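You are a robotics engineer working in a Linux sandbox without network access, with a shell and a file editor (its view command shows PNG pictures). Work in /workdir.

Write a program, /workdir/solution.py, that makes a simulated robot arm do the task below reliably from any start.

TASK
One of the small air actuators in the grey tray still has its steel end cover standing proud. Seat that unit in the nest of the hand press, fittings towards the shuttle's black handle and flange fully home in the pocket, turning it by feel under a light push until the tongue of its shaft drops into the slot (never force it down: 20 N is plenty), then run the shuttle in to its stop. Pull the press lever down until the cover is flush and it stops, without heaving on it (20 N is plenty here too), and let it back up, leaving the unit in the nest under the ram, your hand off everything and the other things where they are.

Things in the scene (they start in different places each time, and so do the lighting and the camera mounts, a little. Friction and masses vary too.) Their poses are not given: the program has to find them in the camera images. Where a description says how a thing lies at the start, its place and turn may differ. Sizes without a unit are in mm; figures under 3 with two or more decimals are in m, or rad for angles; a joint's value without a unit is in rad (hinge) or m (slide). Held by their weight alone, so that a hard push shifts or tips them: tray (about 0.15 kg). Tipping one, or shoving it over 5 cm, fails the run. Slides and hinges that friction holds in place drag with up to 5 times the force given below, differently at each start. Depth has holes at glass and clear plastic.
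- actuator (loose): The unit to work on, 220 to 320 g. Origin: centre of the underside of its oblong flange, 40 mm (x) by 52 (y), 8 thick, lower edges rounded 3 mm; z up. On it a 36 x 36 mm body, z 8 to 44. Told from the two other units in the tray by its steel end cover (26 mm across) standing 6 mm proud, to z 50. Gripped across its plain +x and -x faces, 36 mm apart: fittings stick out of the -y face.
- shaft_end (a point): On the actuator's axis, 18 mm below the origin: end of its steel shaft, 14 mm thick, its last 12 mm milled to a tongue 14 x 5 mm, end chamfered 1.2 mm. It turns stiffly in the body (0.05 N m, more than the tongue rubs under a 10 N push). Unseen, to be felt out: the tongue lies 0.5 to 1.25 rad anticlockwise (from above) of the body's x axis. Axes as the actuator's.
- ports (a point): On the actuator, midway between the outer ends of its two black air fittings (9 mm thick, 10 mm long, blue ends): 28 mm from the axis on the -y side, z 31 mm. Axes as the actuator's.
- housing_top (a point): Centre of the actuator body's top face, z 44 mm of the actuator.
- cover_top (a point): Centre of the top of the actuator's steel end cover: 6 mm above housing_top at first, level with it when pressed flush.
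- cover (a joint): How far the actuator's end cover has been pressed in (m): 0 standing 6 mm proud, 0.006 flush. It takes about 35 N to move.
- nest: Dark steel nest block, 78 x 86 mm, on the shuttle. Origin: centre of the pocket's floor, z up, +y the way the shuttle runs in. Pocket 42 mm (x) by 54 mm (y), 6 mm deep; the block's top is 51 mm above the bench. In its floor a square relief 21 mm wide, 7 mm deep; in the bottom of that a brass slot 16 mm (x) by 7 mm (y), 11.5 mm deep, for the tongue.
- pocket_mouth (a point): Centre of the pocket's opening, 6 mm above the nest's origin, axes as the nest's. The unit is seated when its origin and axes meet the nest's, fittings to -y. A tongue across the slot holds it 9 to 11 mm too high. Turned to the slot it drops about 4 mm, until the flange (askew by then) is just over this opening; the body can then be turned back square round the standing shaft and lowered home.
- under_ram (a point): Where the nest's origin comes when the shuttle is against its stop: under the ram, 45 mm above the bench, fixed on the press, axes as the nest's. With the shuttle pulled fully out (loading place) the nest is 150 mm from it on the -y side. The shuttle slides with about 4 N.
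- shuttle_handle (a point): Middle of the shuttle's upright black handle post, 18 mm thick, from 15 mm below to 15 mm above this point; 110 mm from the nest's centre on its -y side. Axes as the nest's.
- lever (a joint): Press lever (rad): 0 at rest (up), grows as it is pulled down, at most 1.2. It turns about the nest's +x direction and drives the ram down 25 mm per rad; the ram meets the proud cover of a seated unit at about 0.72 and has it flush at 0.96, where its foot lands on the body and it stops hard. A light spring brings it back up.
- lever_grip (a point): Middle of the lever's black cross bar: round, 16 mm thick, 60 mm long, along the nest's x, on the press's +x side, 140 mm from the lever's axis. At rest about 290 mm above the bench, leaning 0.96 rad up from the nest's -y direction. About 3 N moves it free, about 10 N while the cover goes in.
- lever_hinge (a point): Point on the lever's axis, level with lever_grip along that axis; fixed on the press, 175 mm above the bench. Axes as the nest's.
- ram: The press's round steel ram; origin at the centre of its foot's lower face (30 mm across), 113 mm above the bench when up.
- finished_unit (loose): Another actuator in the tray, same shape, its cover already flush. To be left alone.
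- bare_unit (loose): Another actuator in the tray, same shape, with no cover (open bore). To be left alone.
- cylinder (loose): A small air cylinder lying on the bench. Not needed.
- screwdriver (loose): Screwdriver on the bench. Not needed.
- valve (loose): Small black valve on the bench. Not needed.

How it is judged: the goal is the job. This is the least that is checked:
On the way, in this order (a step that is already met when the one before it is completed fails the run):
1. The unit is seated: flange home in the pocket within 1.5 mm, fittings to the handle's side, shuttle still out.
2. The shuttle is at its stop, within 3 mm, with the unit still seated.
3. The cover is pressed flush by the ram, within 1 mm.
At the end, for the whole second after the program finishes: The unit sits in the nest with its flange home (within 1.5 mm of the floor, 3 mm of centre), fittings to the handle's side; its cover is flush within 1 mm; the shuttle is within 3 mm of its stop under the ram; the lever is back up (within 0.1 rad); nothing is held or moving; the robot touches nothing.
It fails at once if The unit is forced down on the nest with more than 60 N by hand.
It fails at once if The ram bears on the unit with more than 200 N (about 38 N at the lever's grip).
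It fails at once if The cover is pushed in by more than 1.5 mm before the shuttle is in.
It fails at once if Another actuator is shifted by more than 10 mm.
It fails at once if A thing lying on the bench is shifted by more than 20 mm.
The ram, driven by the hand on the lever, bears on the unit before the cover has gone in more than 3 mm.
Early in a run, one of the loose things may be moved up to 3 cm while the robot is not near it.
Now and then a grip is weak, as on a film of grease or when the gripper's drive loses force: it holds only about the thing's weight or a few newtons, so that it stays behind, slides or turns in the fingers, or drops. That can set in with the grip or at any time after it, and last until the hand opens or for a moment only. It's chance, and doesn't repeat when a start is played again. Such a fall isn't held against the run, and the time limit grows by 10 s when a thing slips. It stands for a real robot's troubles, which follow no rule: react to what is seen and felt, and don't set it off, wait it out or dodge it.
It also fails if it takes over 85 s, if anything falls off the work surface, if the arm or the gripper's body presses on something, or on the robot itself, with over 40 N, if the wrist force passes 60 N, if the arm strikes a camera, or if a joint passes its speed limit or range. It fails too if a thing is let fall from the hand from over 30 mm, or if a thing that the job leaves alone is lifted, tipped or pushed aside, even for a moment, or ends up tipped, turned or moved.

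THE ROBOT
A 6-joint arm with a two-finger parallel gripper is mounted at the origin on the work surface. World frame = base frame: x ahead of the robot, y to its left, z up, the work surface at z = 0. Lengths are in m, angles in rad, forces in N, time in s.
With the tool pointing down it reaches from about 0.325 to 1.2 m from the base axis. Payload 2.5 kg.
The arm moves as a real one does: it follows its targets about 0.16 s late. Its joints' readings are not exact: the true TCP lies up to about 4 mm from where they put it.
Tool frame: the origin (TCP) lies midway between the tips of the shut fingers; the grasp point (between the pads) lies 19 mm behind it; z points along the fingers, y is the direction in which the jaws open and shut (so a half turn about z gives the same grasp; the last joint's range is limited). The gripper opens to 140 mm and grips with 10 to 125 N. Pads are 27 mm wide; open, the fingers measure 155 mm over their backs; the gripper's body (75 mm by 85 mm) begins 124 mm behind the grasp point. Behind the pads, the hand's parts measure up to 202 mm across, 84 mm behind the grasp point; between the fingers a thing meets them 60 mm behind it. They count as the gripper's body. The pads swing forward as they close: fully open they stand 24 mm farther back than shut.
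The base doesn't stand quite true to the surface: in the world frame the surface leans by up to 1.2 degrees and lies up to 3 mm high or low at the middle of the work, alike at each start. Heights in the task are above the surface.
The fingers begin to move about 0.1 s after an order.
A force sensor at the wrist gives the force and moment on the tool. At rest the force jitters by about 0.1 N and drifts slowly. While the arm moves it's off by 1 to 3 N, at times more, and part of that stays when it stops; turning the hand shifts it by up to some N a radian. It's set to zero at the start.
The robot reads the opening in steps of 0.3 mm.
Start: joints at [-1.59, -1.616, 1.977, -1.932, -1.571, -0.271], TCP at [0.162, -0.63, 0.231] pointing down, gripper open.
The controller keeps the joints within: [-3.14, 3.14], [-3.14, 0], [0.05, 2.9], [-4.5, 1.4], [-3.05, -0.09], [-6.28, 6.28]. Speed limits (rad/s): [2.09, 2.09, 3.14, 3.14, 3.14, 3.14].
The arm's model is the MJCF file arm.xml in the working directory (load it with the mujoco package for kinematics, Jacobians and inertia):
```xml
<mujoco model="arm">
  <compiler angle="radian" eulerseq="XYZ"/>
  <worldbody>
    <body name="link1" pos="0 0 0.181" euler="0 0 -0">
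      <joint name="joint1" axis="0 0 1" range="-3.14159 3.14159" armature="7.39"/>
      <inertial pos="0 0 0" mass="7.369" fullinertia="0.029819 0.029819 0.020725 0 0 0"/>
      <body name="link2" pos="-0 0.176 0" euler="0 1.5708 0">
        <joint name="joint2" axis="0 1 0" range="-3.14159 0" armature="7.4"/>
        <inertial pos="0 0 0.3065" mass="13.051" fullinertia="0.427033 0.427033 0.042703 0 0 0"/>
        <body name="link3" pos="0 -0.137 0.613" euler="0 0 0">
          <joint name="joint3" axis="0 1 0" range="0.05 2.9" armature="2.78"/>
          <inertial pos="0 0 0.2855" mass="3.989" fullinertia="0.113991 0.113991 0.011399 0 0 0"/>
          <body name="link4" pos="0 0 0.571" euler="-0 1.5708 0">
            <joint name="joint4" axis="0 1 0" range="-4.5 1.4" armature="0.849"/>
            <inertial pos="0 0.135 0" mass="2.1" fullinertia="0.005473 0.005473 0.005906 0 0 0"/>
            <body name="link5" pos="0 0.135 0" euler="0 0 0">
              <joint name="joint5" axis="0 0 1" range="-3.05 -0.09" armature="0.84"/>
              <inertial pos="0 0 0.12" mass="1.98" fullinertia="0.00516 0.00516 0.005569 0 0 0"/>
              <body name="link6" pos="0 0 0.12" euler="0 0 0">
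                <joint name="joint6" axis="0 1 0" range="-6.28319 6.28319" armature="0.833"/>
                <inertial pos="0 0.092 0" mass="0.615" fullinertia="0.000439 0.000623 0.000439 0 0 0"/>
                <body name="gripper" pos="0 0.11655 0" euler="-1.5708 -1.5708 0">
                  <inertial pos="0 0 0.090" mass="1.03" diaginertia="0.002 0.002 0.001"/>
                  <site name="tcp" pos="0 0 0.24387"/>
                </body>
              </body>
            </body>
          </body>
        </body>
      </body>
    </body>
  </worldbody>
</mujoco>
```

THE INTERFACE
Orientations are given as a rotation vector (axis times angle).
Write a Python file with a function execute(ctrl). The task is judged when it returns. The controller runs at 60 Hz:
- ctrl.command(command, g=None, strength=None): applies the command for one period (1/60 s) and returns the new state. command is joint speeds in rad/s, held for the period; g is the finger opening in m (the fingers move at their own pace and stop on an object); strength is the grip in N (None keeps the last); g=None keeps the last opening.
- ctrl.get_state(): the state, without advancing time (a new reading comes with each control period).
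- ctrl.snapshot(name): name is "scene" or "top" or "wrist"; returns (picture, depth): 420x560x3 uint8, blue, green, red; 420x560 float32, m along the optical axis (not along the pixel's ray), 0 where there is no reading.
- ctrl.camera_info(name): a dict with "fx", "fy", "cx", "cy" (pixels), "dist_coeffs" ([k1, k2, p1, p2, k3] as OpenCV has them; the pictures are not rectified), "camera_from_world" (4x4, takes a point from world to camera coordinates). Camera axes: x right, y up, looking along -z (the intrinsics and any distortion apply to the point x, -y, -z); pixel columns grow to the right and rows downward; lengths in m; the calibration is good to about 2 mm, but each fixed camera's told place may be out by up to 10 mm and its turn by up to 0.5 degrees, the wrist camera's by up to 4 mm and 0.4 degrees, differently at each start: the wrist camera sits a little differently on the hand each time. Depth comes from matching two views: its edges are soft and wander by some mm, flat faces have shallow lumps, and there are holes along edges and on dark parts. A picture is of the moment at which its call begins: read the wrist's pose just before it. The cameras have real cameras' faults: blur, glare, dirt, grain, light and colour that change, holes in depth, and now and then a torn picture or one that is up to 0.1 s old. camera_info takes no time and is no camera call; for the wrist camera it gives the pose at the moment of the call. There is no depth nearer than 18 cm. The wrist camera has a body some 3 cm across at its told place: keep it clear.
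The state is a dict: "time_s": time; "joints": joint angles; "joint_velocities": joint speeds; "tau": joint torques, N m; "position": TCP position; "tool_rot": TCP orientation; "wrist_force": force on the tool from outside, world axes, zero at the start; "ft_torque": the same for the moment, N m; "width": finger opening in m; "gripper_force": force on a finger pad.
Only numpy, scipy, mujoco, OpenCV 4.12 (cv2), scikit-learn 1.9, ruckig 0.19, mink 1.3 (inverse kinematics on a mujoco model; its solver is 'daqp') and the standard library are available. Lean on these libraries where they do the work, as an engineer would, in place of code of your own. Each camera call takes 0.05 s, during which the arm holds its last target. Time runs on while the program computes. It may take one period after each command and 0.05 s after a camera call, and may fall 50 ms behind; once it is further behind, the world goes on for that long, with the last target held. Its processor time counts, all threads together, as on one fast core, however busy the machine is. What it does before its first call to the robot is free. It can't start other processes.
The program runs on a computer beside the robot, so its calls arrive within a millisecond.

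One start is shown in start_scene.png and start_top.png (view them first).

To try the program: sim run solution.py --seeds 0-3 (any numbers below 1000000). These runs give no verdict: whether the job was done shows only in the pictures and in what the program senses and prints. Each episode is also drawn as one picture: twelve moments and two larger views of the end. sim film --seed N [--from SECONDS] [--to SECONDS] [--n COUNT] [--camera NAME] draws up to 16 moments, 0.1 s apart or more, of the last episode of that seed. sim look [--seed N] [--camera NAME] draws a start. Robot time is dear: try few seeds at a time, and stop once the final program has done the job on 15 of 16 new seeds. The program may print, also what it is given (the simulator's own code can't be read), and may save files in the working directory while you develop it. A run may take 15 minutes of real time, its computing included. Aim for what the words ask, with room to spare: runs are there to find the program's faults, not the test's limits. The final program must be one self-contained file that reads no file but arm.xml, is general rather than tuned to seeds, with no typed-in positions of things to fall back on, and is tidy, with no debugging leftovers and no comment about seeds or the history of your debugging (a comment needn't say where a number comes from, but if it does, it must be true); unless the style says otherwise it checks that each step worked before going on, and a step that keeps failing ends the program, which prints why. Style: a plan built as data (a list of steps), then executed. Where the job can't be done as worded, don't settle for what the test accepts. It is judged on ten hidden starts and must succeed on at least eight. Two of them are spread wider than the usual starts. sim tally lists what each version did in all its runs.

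```bash
cd /workdir; ls -la; cat arm.xml | head -5; sim --help; nproc
```

View /workdir/start_scene.png

View /workdir/start_top.png

```text
total 696
drwxr-xr-x  3 agent agent   4096 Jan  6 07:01 .
drwxr-xr-x 23 root  root    4096 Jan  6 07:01 ..
-rw-r--r--  1 agent agent   1916 Jan  1  1970 arm.xml
drwxr-xr-x  2 agent agent   4096 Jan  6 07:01 pics
-rw-r--r--  1 agent agent 420262 Jan  1  1970 start_scene.png
-rw-r--r--  1 agent agent 273189 Jan  1  1970 start_top.png
<mujoco model="arm">
  <compiler angle="radian" eulerseq="XYZ"/>
  <worldbody>
    <body name="link1" pos="0 0 0.181" euler="0 0 -0">
      <joint name="joint1" axis="0 0 1" range="-3.14159 3.14159" armature="7.39"/>
usage: sim [-h] {run,look,film,tally} ...

positional arguments:
  {run,look,film,tally}

options:
  -h, --help            show this help message and exit
4
```

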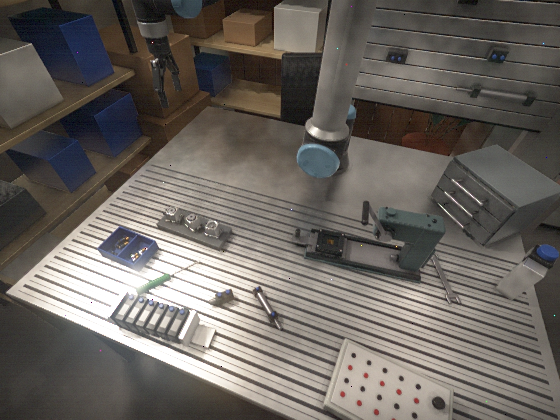

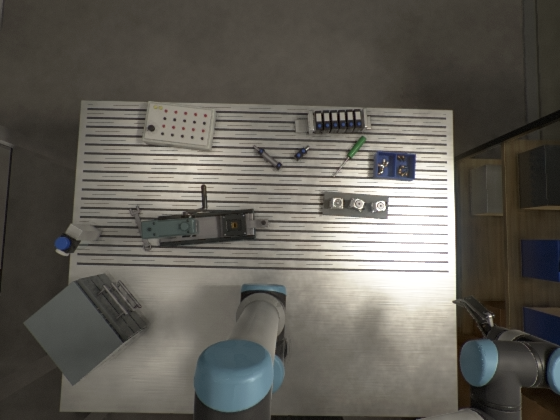

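```bash
cd /workdir; for c in run look film tally; do sim $c --help; done; ls pics; python -c "import matplotlib; print(matplotlib.__version__)"; python --version; pip list 2>/dev/null
```

```text
usage: sim run [-h] [--seeds SEEDS] [--film] program

positional arguments:
  program

options:
  -h, --help     show this help message and exit
  --seeds SEEDS
  --film
usage: sim look [-h] [--seed SEED] [--camera CAMERA]

options:
  -h, --help       show this help message and exit
  --seed SEED
  --camera CAMERA
usage: sim film [-h] [--seed SEED] [--from START] [--to STOP] [--n N]
                [--camera CAMERA]

options:
  -h, --help       show this help message and exit
  --seed SEED
  --from START
  --to STOP
  --n N
  --camera CAMERA
usage: sim tally [-h] [program]

positional arguments:
  program

options:
  -h, --help  show this help message and exit
Python 3.13.15
Traceback (most recent call last):
  File "<string>", line 1, in <module>
    import matplotlib; print(matplotlib.__version__)
    ^^^^^^^^^^^^^^^^^
ModuleNotFoundError: No module named 'matplotlib'
```

```bash
cd /workdir; for s in 1 2 3 4 5 6; do sim look --seed $s --camera top; done; sim look --seed 1 --camera wrist; sim look --seed 1 --camera scene; ls pics
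```

```text
picture: /workdir/pics/look_1.png
picture: /workdir/pics/look_2.png
picture: /workdir/pics/look_3.png
picture: /workdir/pics/look_4.png
picture: /workdir/pics/look_5.png
picture: /workdir/pics/look_6.png
picture: /workdir/pics/look_7.png
picture: /workdir/pics/look_8.png
look_1.png
look_2.png
look_3.png
look_4.png
look_5.png
look_6.png
look_7.png
look_8.png
```

```bash
cd /workdir; python -c "
import cv2,numpy as np
im=[cv2.imread(f'pics/look_{i}.png') for i in range(1,9)]
print([i.shape for i in im])
cv2.imwrite('m.png',np.vstack([np.hstack(im[i:i+3]) for i in (0,3)]+[np.hstack(im[6:]+[im[0]*0])]))"
```

View /workdir/m.png

```text
[(420, 560, 3), (420, 560, 3), (420, 560, 3), (420, 560, 3), (420, 560, 3), (420, 560, 3), (420, 560, 3), (420, 560, 3)]
```

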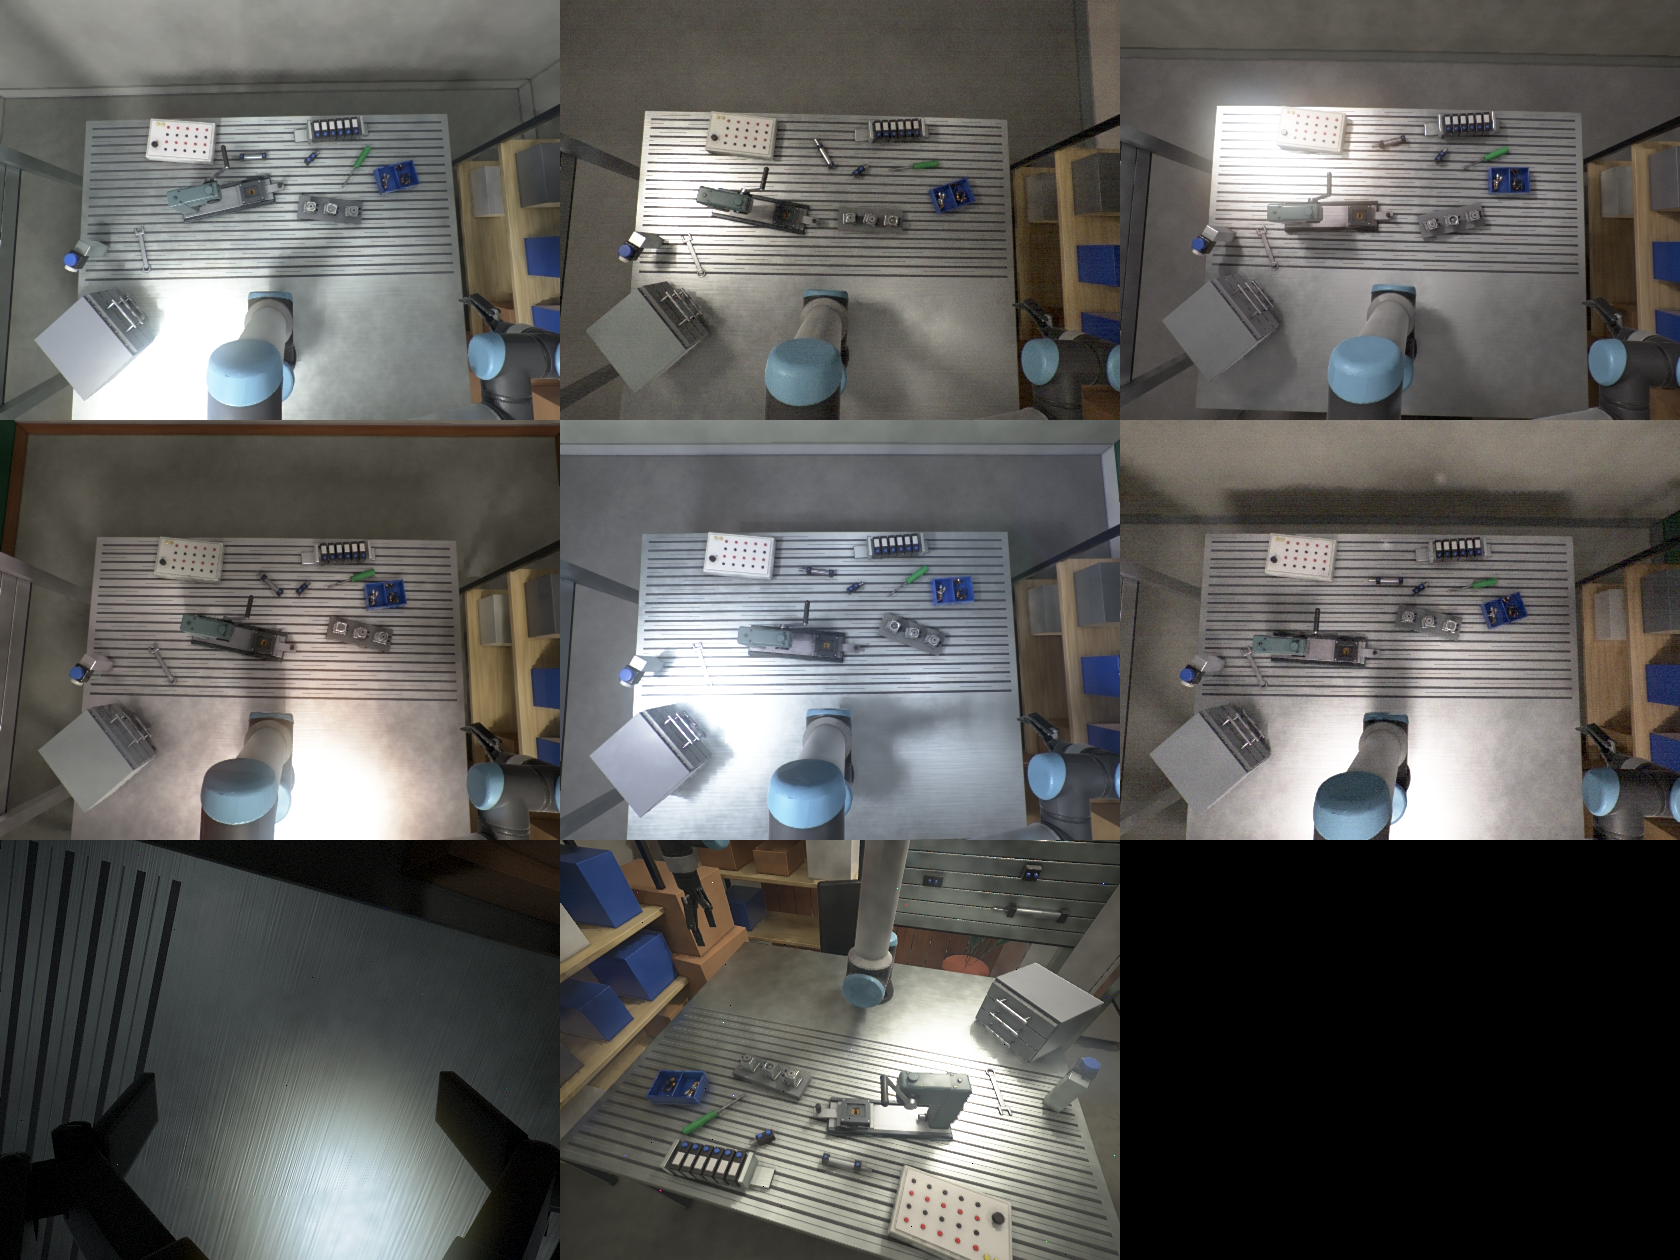

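```bash
cd /workdir; mkdir -p d; cat > probe.py <<'E'
import numpy as np, pickle, time
def execute(ctrl):
    out={'st':ctrl.get_state()}
    for n in ('top','scene','wrist'):
        out[n]=(ctrl.snapshot(n),ctrl.camera_info(n))
        print(n,out[n][1])
    print(out['st'])
    pickle.dump(out,open(f'/workdir/d/p{int(time.time()*1000)}.pk','wb'))
E
time sim run probe.py --seeds 1-2; ls d pics
```

```text
seed 1: ran (1.45 s)
  peaks (forces smoothed over 0.04 s; joint_speed as a share of its limit): {'wrist_N': 0.03, 'joint_speed': 0.0}
  printed:
    top {'fx': 344.3475, 'fy': 343.9275, 'cx': 276.805, 'cy': 211.69625, 'dist_coeffs': array([-0.05248,  0.06424,  0.00052,  0.00041, -0.0226 ]), 'camera_from_world': array([[-1.99599235e-02, -9.99796739e-01, -2.84273787e-03,
            -8.73835916e-03],
           [ 9.93778590e-01, -2.01512215e-02,  1.09535575e-01,
            -5.39795346e-01],
           [-1.09570595e-01, -6.38730346e-04,  9.93978811e-01,
            -1.29428450e+00],
           [ 0.00000000e+00,  0.00000000e+00,  0.00000000e+00,
             1.00000000e+00]])}
    scene {'fx': 288.3222222222222, 'fy': 288.3222222222222, 'cx': 279.5, 'cy': 209.5, 'dist_coeffs': array([-0.0091,  0.0116,  0.    ,  0.    ,  0.    ]), 'camera_from_world': array([[-0.25310481,  0.96740679,  0.00787784,  0.14475694],
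           [-0.72963151, -0.19622963,  0.65508151,  0.26990773],
           [ 0.63527617,  0.16005636,  0.75551714, -1.28753079],
           [ 0.        ,  0.        ,  0.        ,  1.        ]])}
    wrist {'fx': 428.39124999999996, 'fy': 428.39124999999996, 'cx': 276.79625000000004, 'cy': 189.97875, 'dist_coeffs': array([0., 0., 0., 0., 0.]), 'camera_from_world': array([[-9.68385190e-01, -2.49458838e-01,  6.41328536e-04,
             1.18718838e-02],
           [ 2.41313155e-01, -9.37409552e-01, -2.51060335e-01,
            -5.95557987e-01],
           [ 6.32304071e-02, -2.42968350e-01,  9.67971227e-01,
            -6.25751350e-01],
           [ 0.00000000e+00,  0.00000000e+00,  0.00000000e+00,
             1.00000000e+00]])}
    {'time_s': 0.0, 'joints': array([-1.58999978, -1.61629911,  1.97740011, -1.93190106, -1.57079985,
           -0.27099943]), 'joint_velocities': array([-0.00036796,  0.0004723 , -0.00232045, -0.00019027,  0.00267115,
            0.00273356]), 'tau': array([ 4.70575352e-01, -4.00575902e+01, -4.46962460e+01, -4.26412877e+00,
            2.14625623e-02,  4.80854095e-03]), 'position': array([ 0.1619404 , -0.62951876,  0.23121311]), 'tool_rot': array([ 2.48279218e+00, -1.92491956e+00, -9.22452717e-07]), 'wrist_force': array([0., 0., 0.]), 'ft_torque': array([0.00602372, 0.00401558, 0.0022698 ]), 'gripper_force': 0.0, 'width': 0.13987999999999998}
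seed 2: ran (1.45 s)
  peaks (forces smoothed over 0.04 s; joint_speed as a share of its limit): {'wrist_N': 0.03, 'joint_speed': 0.0}
  printed:
    top {'fx': 344.3475, 'fy': 343.9275, 'cx': 276.805, 'cy': 211.69625, 'dist_coeffs': array([-0.05248,  0.06424,  0.00052,  0.00041, -0.0226 ]), 'camera_from_world': array([[ 0.01413261, -0.99951402,  0.02778467, -0.04880916],
           [ 0.99418193,  0.01701388,  0.10636174, -0.55114002],
           [-0.10678278,  0.02611984,  0.99393923, -1.30311147],
           [ 0.        ,  0.        ,  0.        ,  1.        ]])}
    scene {'fx': 288.3222222222222, 'fy': 288.3222222222222, 'cx': 279.5, 'cy': 209.5, 'dist_coeffs': array([-0.0091,  0.0116,  0.    ,  0.    ,  0.    ]), 'camera_from_world': array([[-0.31245712,  0.9498675 , -0.01105784,  0.20065202],
           [-0.72166409, -0.22978826,  0.6529918 ,  0.26837192],
           [ 0.61771473,  0.21201198,  0.75728425, -1.30944818],
           [ 0.        ,  0.        ,  0.        ,  1.        ]])}
    wrist {'fx': 428.39124999999996, 'fy': 428.39124999999996, 'cx': 276.79625000000004, 'cy': 189.97875, 'dist_coeffs': array([0., 0., 0., 0., 0.]), 'camera_from_world': array([[-9.68385190e-01, -2.49458838e-01,  6.41328536e-04,
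             1.18635114e-02],
           [ 2.41313155e-01, -9.37409552e-01, -2.51060335e-01,
            -5.95560391e-01],
           [ 6.32304071e-02, -2.42968350e-01,  9.67971227e-01,
            -6.25752669e-01],
           [ 0.00000000e+00,  0.00000000e+00,  0.00000000e+00,
             1.00000000e+00]])}
    {'time_s': 0.0, 'joints': array([-1.58999794, -1.61629906,  1.97740099, -1.93189983, -1.57080134,
           -0.27099833]), 'joint_velocities': array([-0.0007236 , -0.00130829,  0.00192847,  0.0009574 ,  0.00128927,
           -0.00185189]), 'tau': array([ 4.69497924e-01, -4.00620435e+01, -4.46989439e+01, -4.26497977e+00,
            1.63381691e-02, -3.53542282e-03]), 'position': array([ 0.16194104, -0.62951751,  0.23121236]), 'tool_rot': array([ 2.48279357e+00, -1.92491915e+00, -4.83412710e-06]), 'wrist_force': array([0., 0., 0.]), 'ft_torque': array([-9.24709499e-05,  8.75115041e-04,  6.59918522e-04]), 'gripper_force': 0.0, 'width': 0.13987999999999998}
2 run
d:
p1799218943010.pk
p1799218943462.pk

pics:
look_1.png
look_2.png
look_3.png
look_4.png
look_5.png
look_6.png
look_7.png
look_8.png

real	0m5.915s
user	0m0.038s
sys	0m0.000s
```

```bash
cd /workdir; cat > viz.py <<'E'
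import numpy as np, cv2, pickle, glob
from scipy.spatial.transform import Rotation as Rot
def cloud(dep,info):
    K=np.array([[info['fx'],0,info['cx']],[0,info['fy'],info['cy']],[0,0,1]])
    v,u=np.mgrid[:420,:560]
    n=cv2.undistortPoints(np.stack([u,v],-1).reshape(-1,1,2).astype(np.float32),K,np.array(info['dist_coeffs'])).reshape(420,560,2)
    pc=np.stack([n[...,0]*dep,-n[...,1]*dep,-dep],-1)
    T=np.linalg.inv(info['camera_from_world'])
    return pc@T[:3,:3].T+T[:3,3]
def hcol(P,dep,lo,hi):
    c=cv2.applyColorMap(np.clip((P[...,2]-lo)/(hi-lo)*255,0,255).astype(np.uint8),cv2.COLORMAP_TURBO); c[dep==0]=0
    return c
E
python -c "
from viz import *
rows=[]
for f in sorted(glob.glob('d/p*')):
    o=pickle.load(open(f,'rb'))
    (im,dep),info=o['top']; P=cloud(dep,info)
    rows.append(cv2.resize(np.hstack([im[130:270,120:400],hcol(P,dep,-.02,.15)[130:270,120:400]]),None,fx=3,fy=3,interpolation=0))
    st=o['st'];T=np.eye(4);T[:3,:3]=Rot.from_rotvec(st['tool_rot']).as_matrix();T[:3,3]=st['position']
    print(np.linalg.inv(o['wrist'][1]['camera_from_world']@T).round(4), T.round(3))
cv2.imwrite('m.png',np.vstack(rows))
"
```

View /workdir/m.png

```text
[[ 3.000e-04  9.680e-01  2.511e-01  8.360e-02]
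 [ 1.000e+00 -2.000e-04 -7.000e-04 -1.240e-02]
 [-6.000e-04  2.511e-01 -9.680e-01 -2.250e-01]
 [ 0.000e+00  0.000e+00  0.000e+00  1.000e+00]] [[ 0.249 -0.968 -0.     0.162]
 [-0.968 -0.249 -0.    -0.63 ]
 [ 0.     0.    -1.     0.231]
 [ 0.     0.     0.     1.   ]]
[[ 3.000e-04  9.680e-01  2.511e-01  8.360e-02]
 [ 1.000e+00 -2.000e-04 -7.000e-04 -1.240e-02]
 [-6.000e-04  2.511e-01 -9.680e-01 -2.250e-01]
 [ 0.000e+00  0.000e+00  0.000e+00  1.000e+00]] [[ 0.249 -0.968 -0.     0.162]
 [-0.968 -0.249 -0.    -0.63 ]
 [ 0.     0.    -1.     0.231]
 [ 0.     0.     0.     1.   ]]
```

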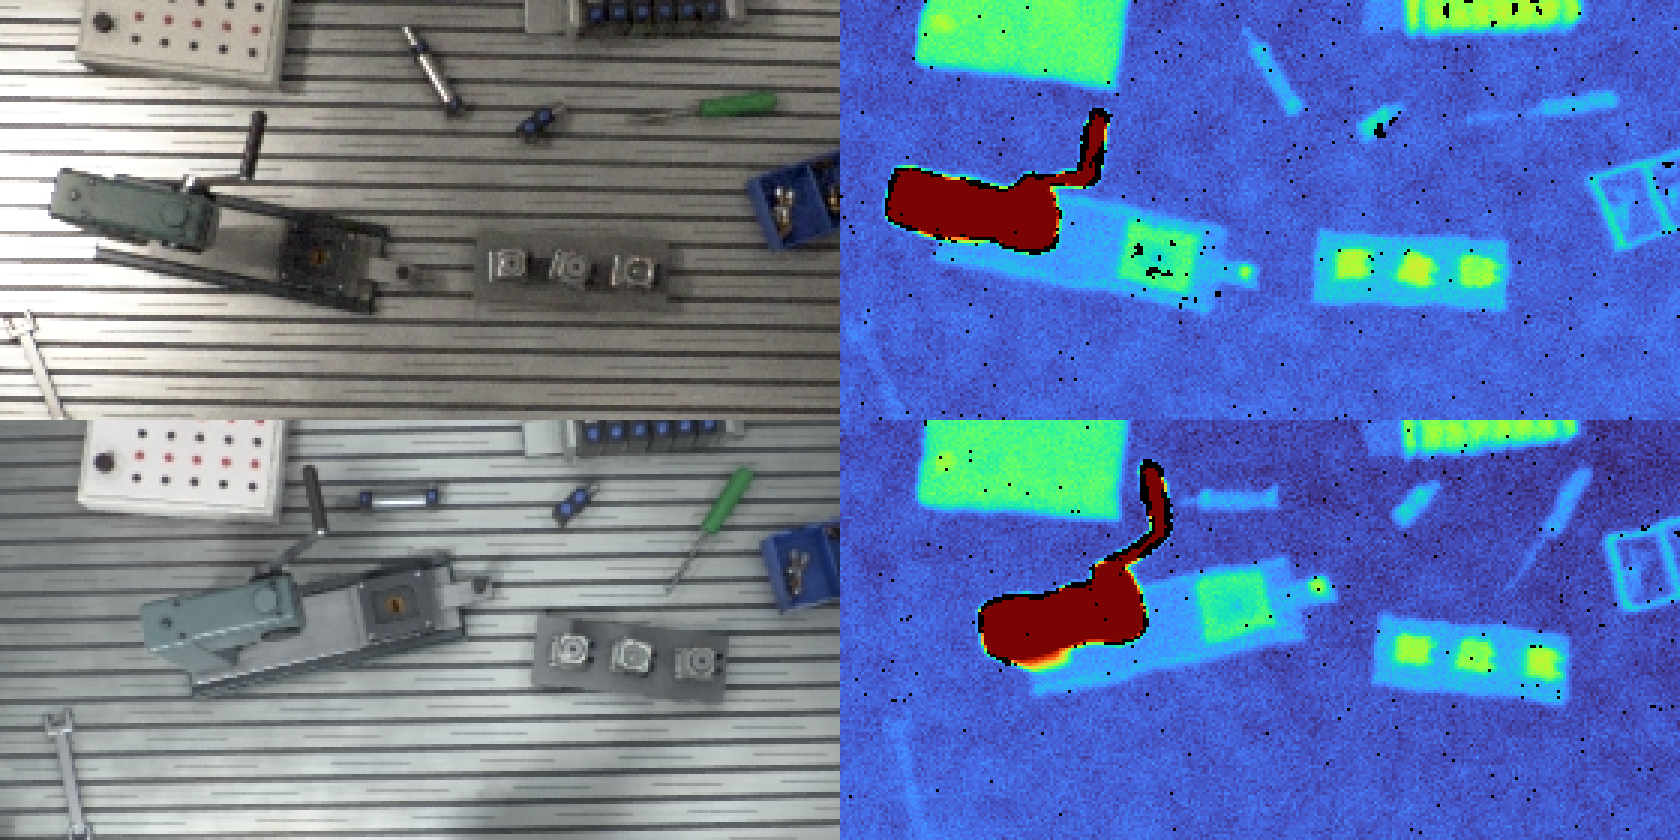

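```bash
cd /workdir; python -c "
from viz import *
rows=[]
for f in sorted(glob.glob('d/p*')):
    o=pickle.load(open(f,'rb'))
    row=[]
    for cam in ('top','scene'):
        (im,dep),info=o[cam]; P=cloud(dep,info)[dep>0]
        m=(P[:,0]>.3)&(P[:,0]<.9)&(abs(P[:,1])<.5)
        P=P[m]; A=np.c_[P[:,:2],np.ones(len(P))]; w=abs(P[:,2])<.02
        for t in (.01,.005,.004): c=np.linalg.lstsq(A[w],P[w,2],rcond=None)[0]; w=abs(A@c-P[:,2])<t
        print(cam,c,np.std((A@c-P[:,2])[w])); P[:,2]-=A@c
        H=np.full((150,250),-1.); np.maximum.at(H,(((.9-P[:,0])/.004).astype(int),((.5-P[:,1])/.004).astype(int)),P[:,2])
        im=cv2.applyColorMap(np.clip(H/.3*255,0,255).astype(np.uint8),cv2.COLORMAP_TURBO); im[H<-.5]=0
        row.append(cv2.resize(im,None,fx=3.5,fy=3.5,interpolation=0))
        if cam=='top': print(np.histogram(P[:,2],np.arange(.01,.32,.005))[0])
    rows.append(np.hstack(row))
cv2.imwrite('m.png',np.vstack(rows))
"
```

View /workdir/m.png

```text
top [-0.00447311 -0.00120908  0.00140664] 0.00208512960940219
[ 769 1023 1099  656  327  266  285  569 1267  768  359  343  169   33
    2    3    3    2    3    4    3    1    6    3    2    5    4    4
    4   10    7   10   11   16   16   26   33   33   30   41   57  191
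  427   85   32   14    4    1    3    6    1    6    6    4   11    7
   16   25    3    0    0]
scene [-0.00966082  0.0056065  -0.00446406] 0.0019456561336135389
top [-0.01048497  0.00522424  0.00197202] 0.0020657524929363472
[ 783 1008 1096  748  353  279  363  677 1447  801  410  443  167   29
    5    9    3   11    5    6    7    7    5   11   10    8    7   12
   15   12   10   13   21   26   18   24   41   36   48   37   64  267
  328   68   32    6    3    2    3    3    4    3   10   15    7    9
   29   10    1    0    0]
scene [-0.00786539  0.00160547 -0.00462513] 0.001916607623517225
```

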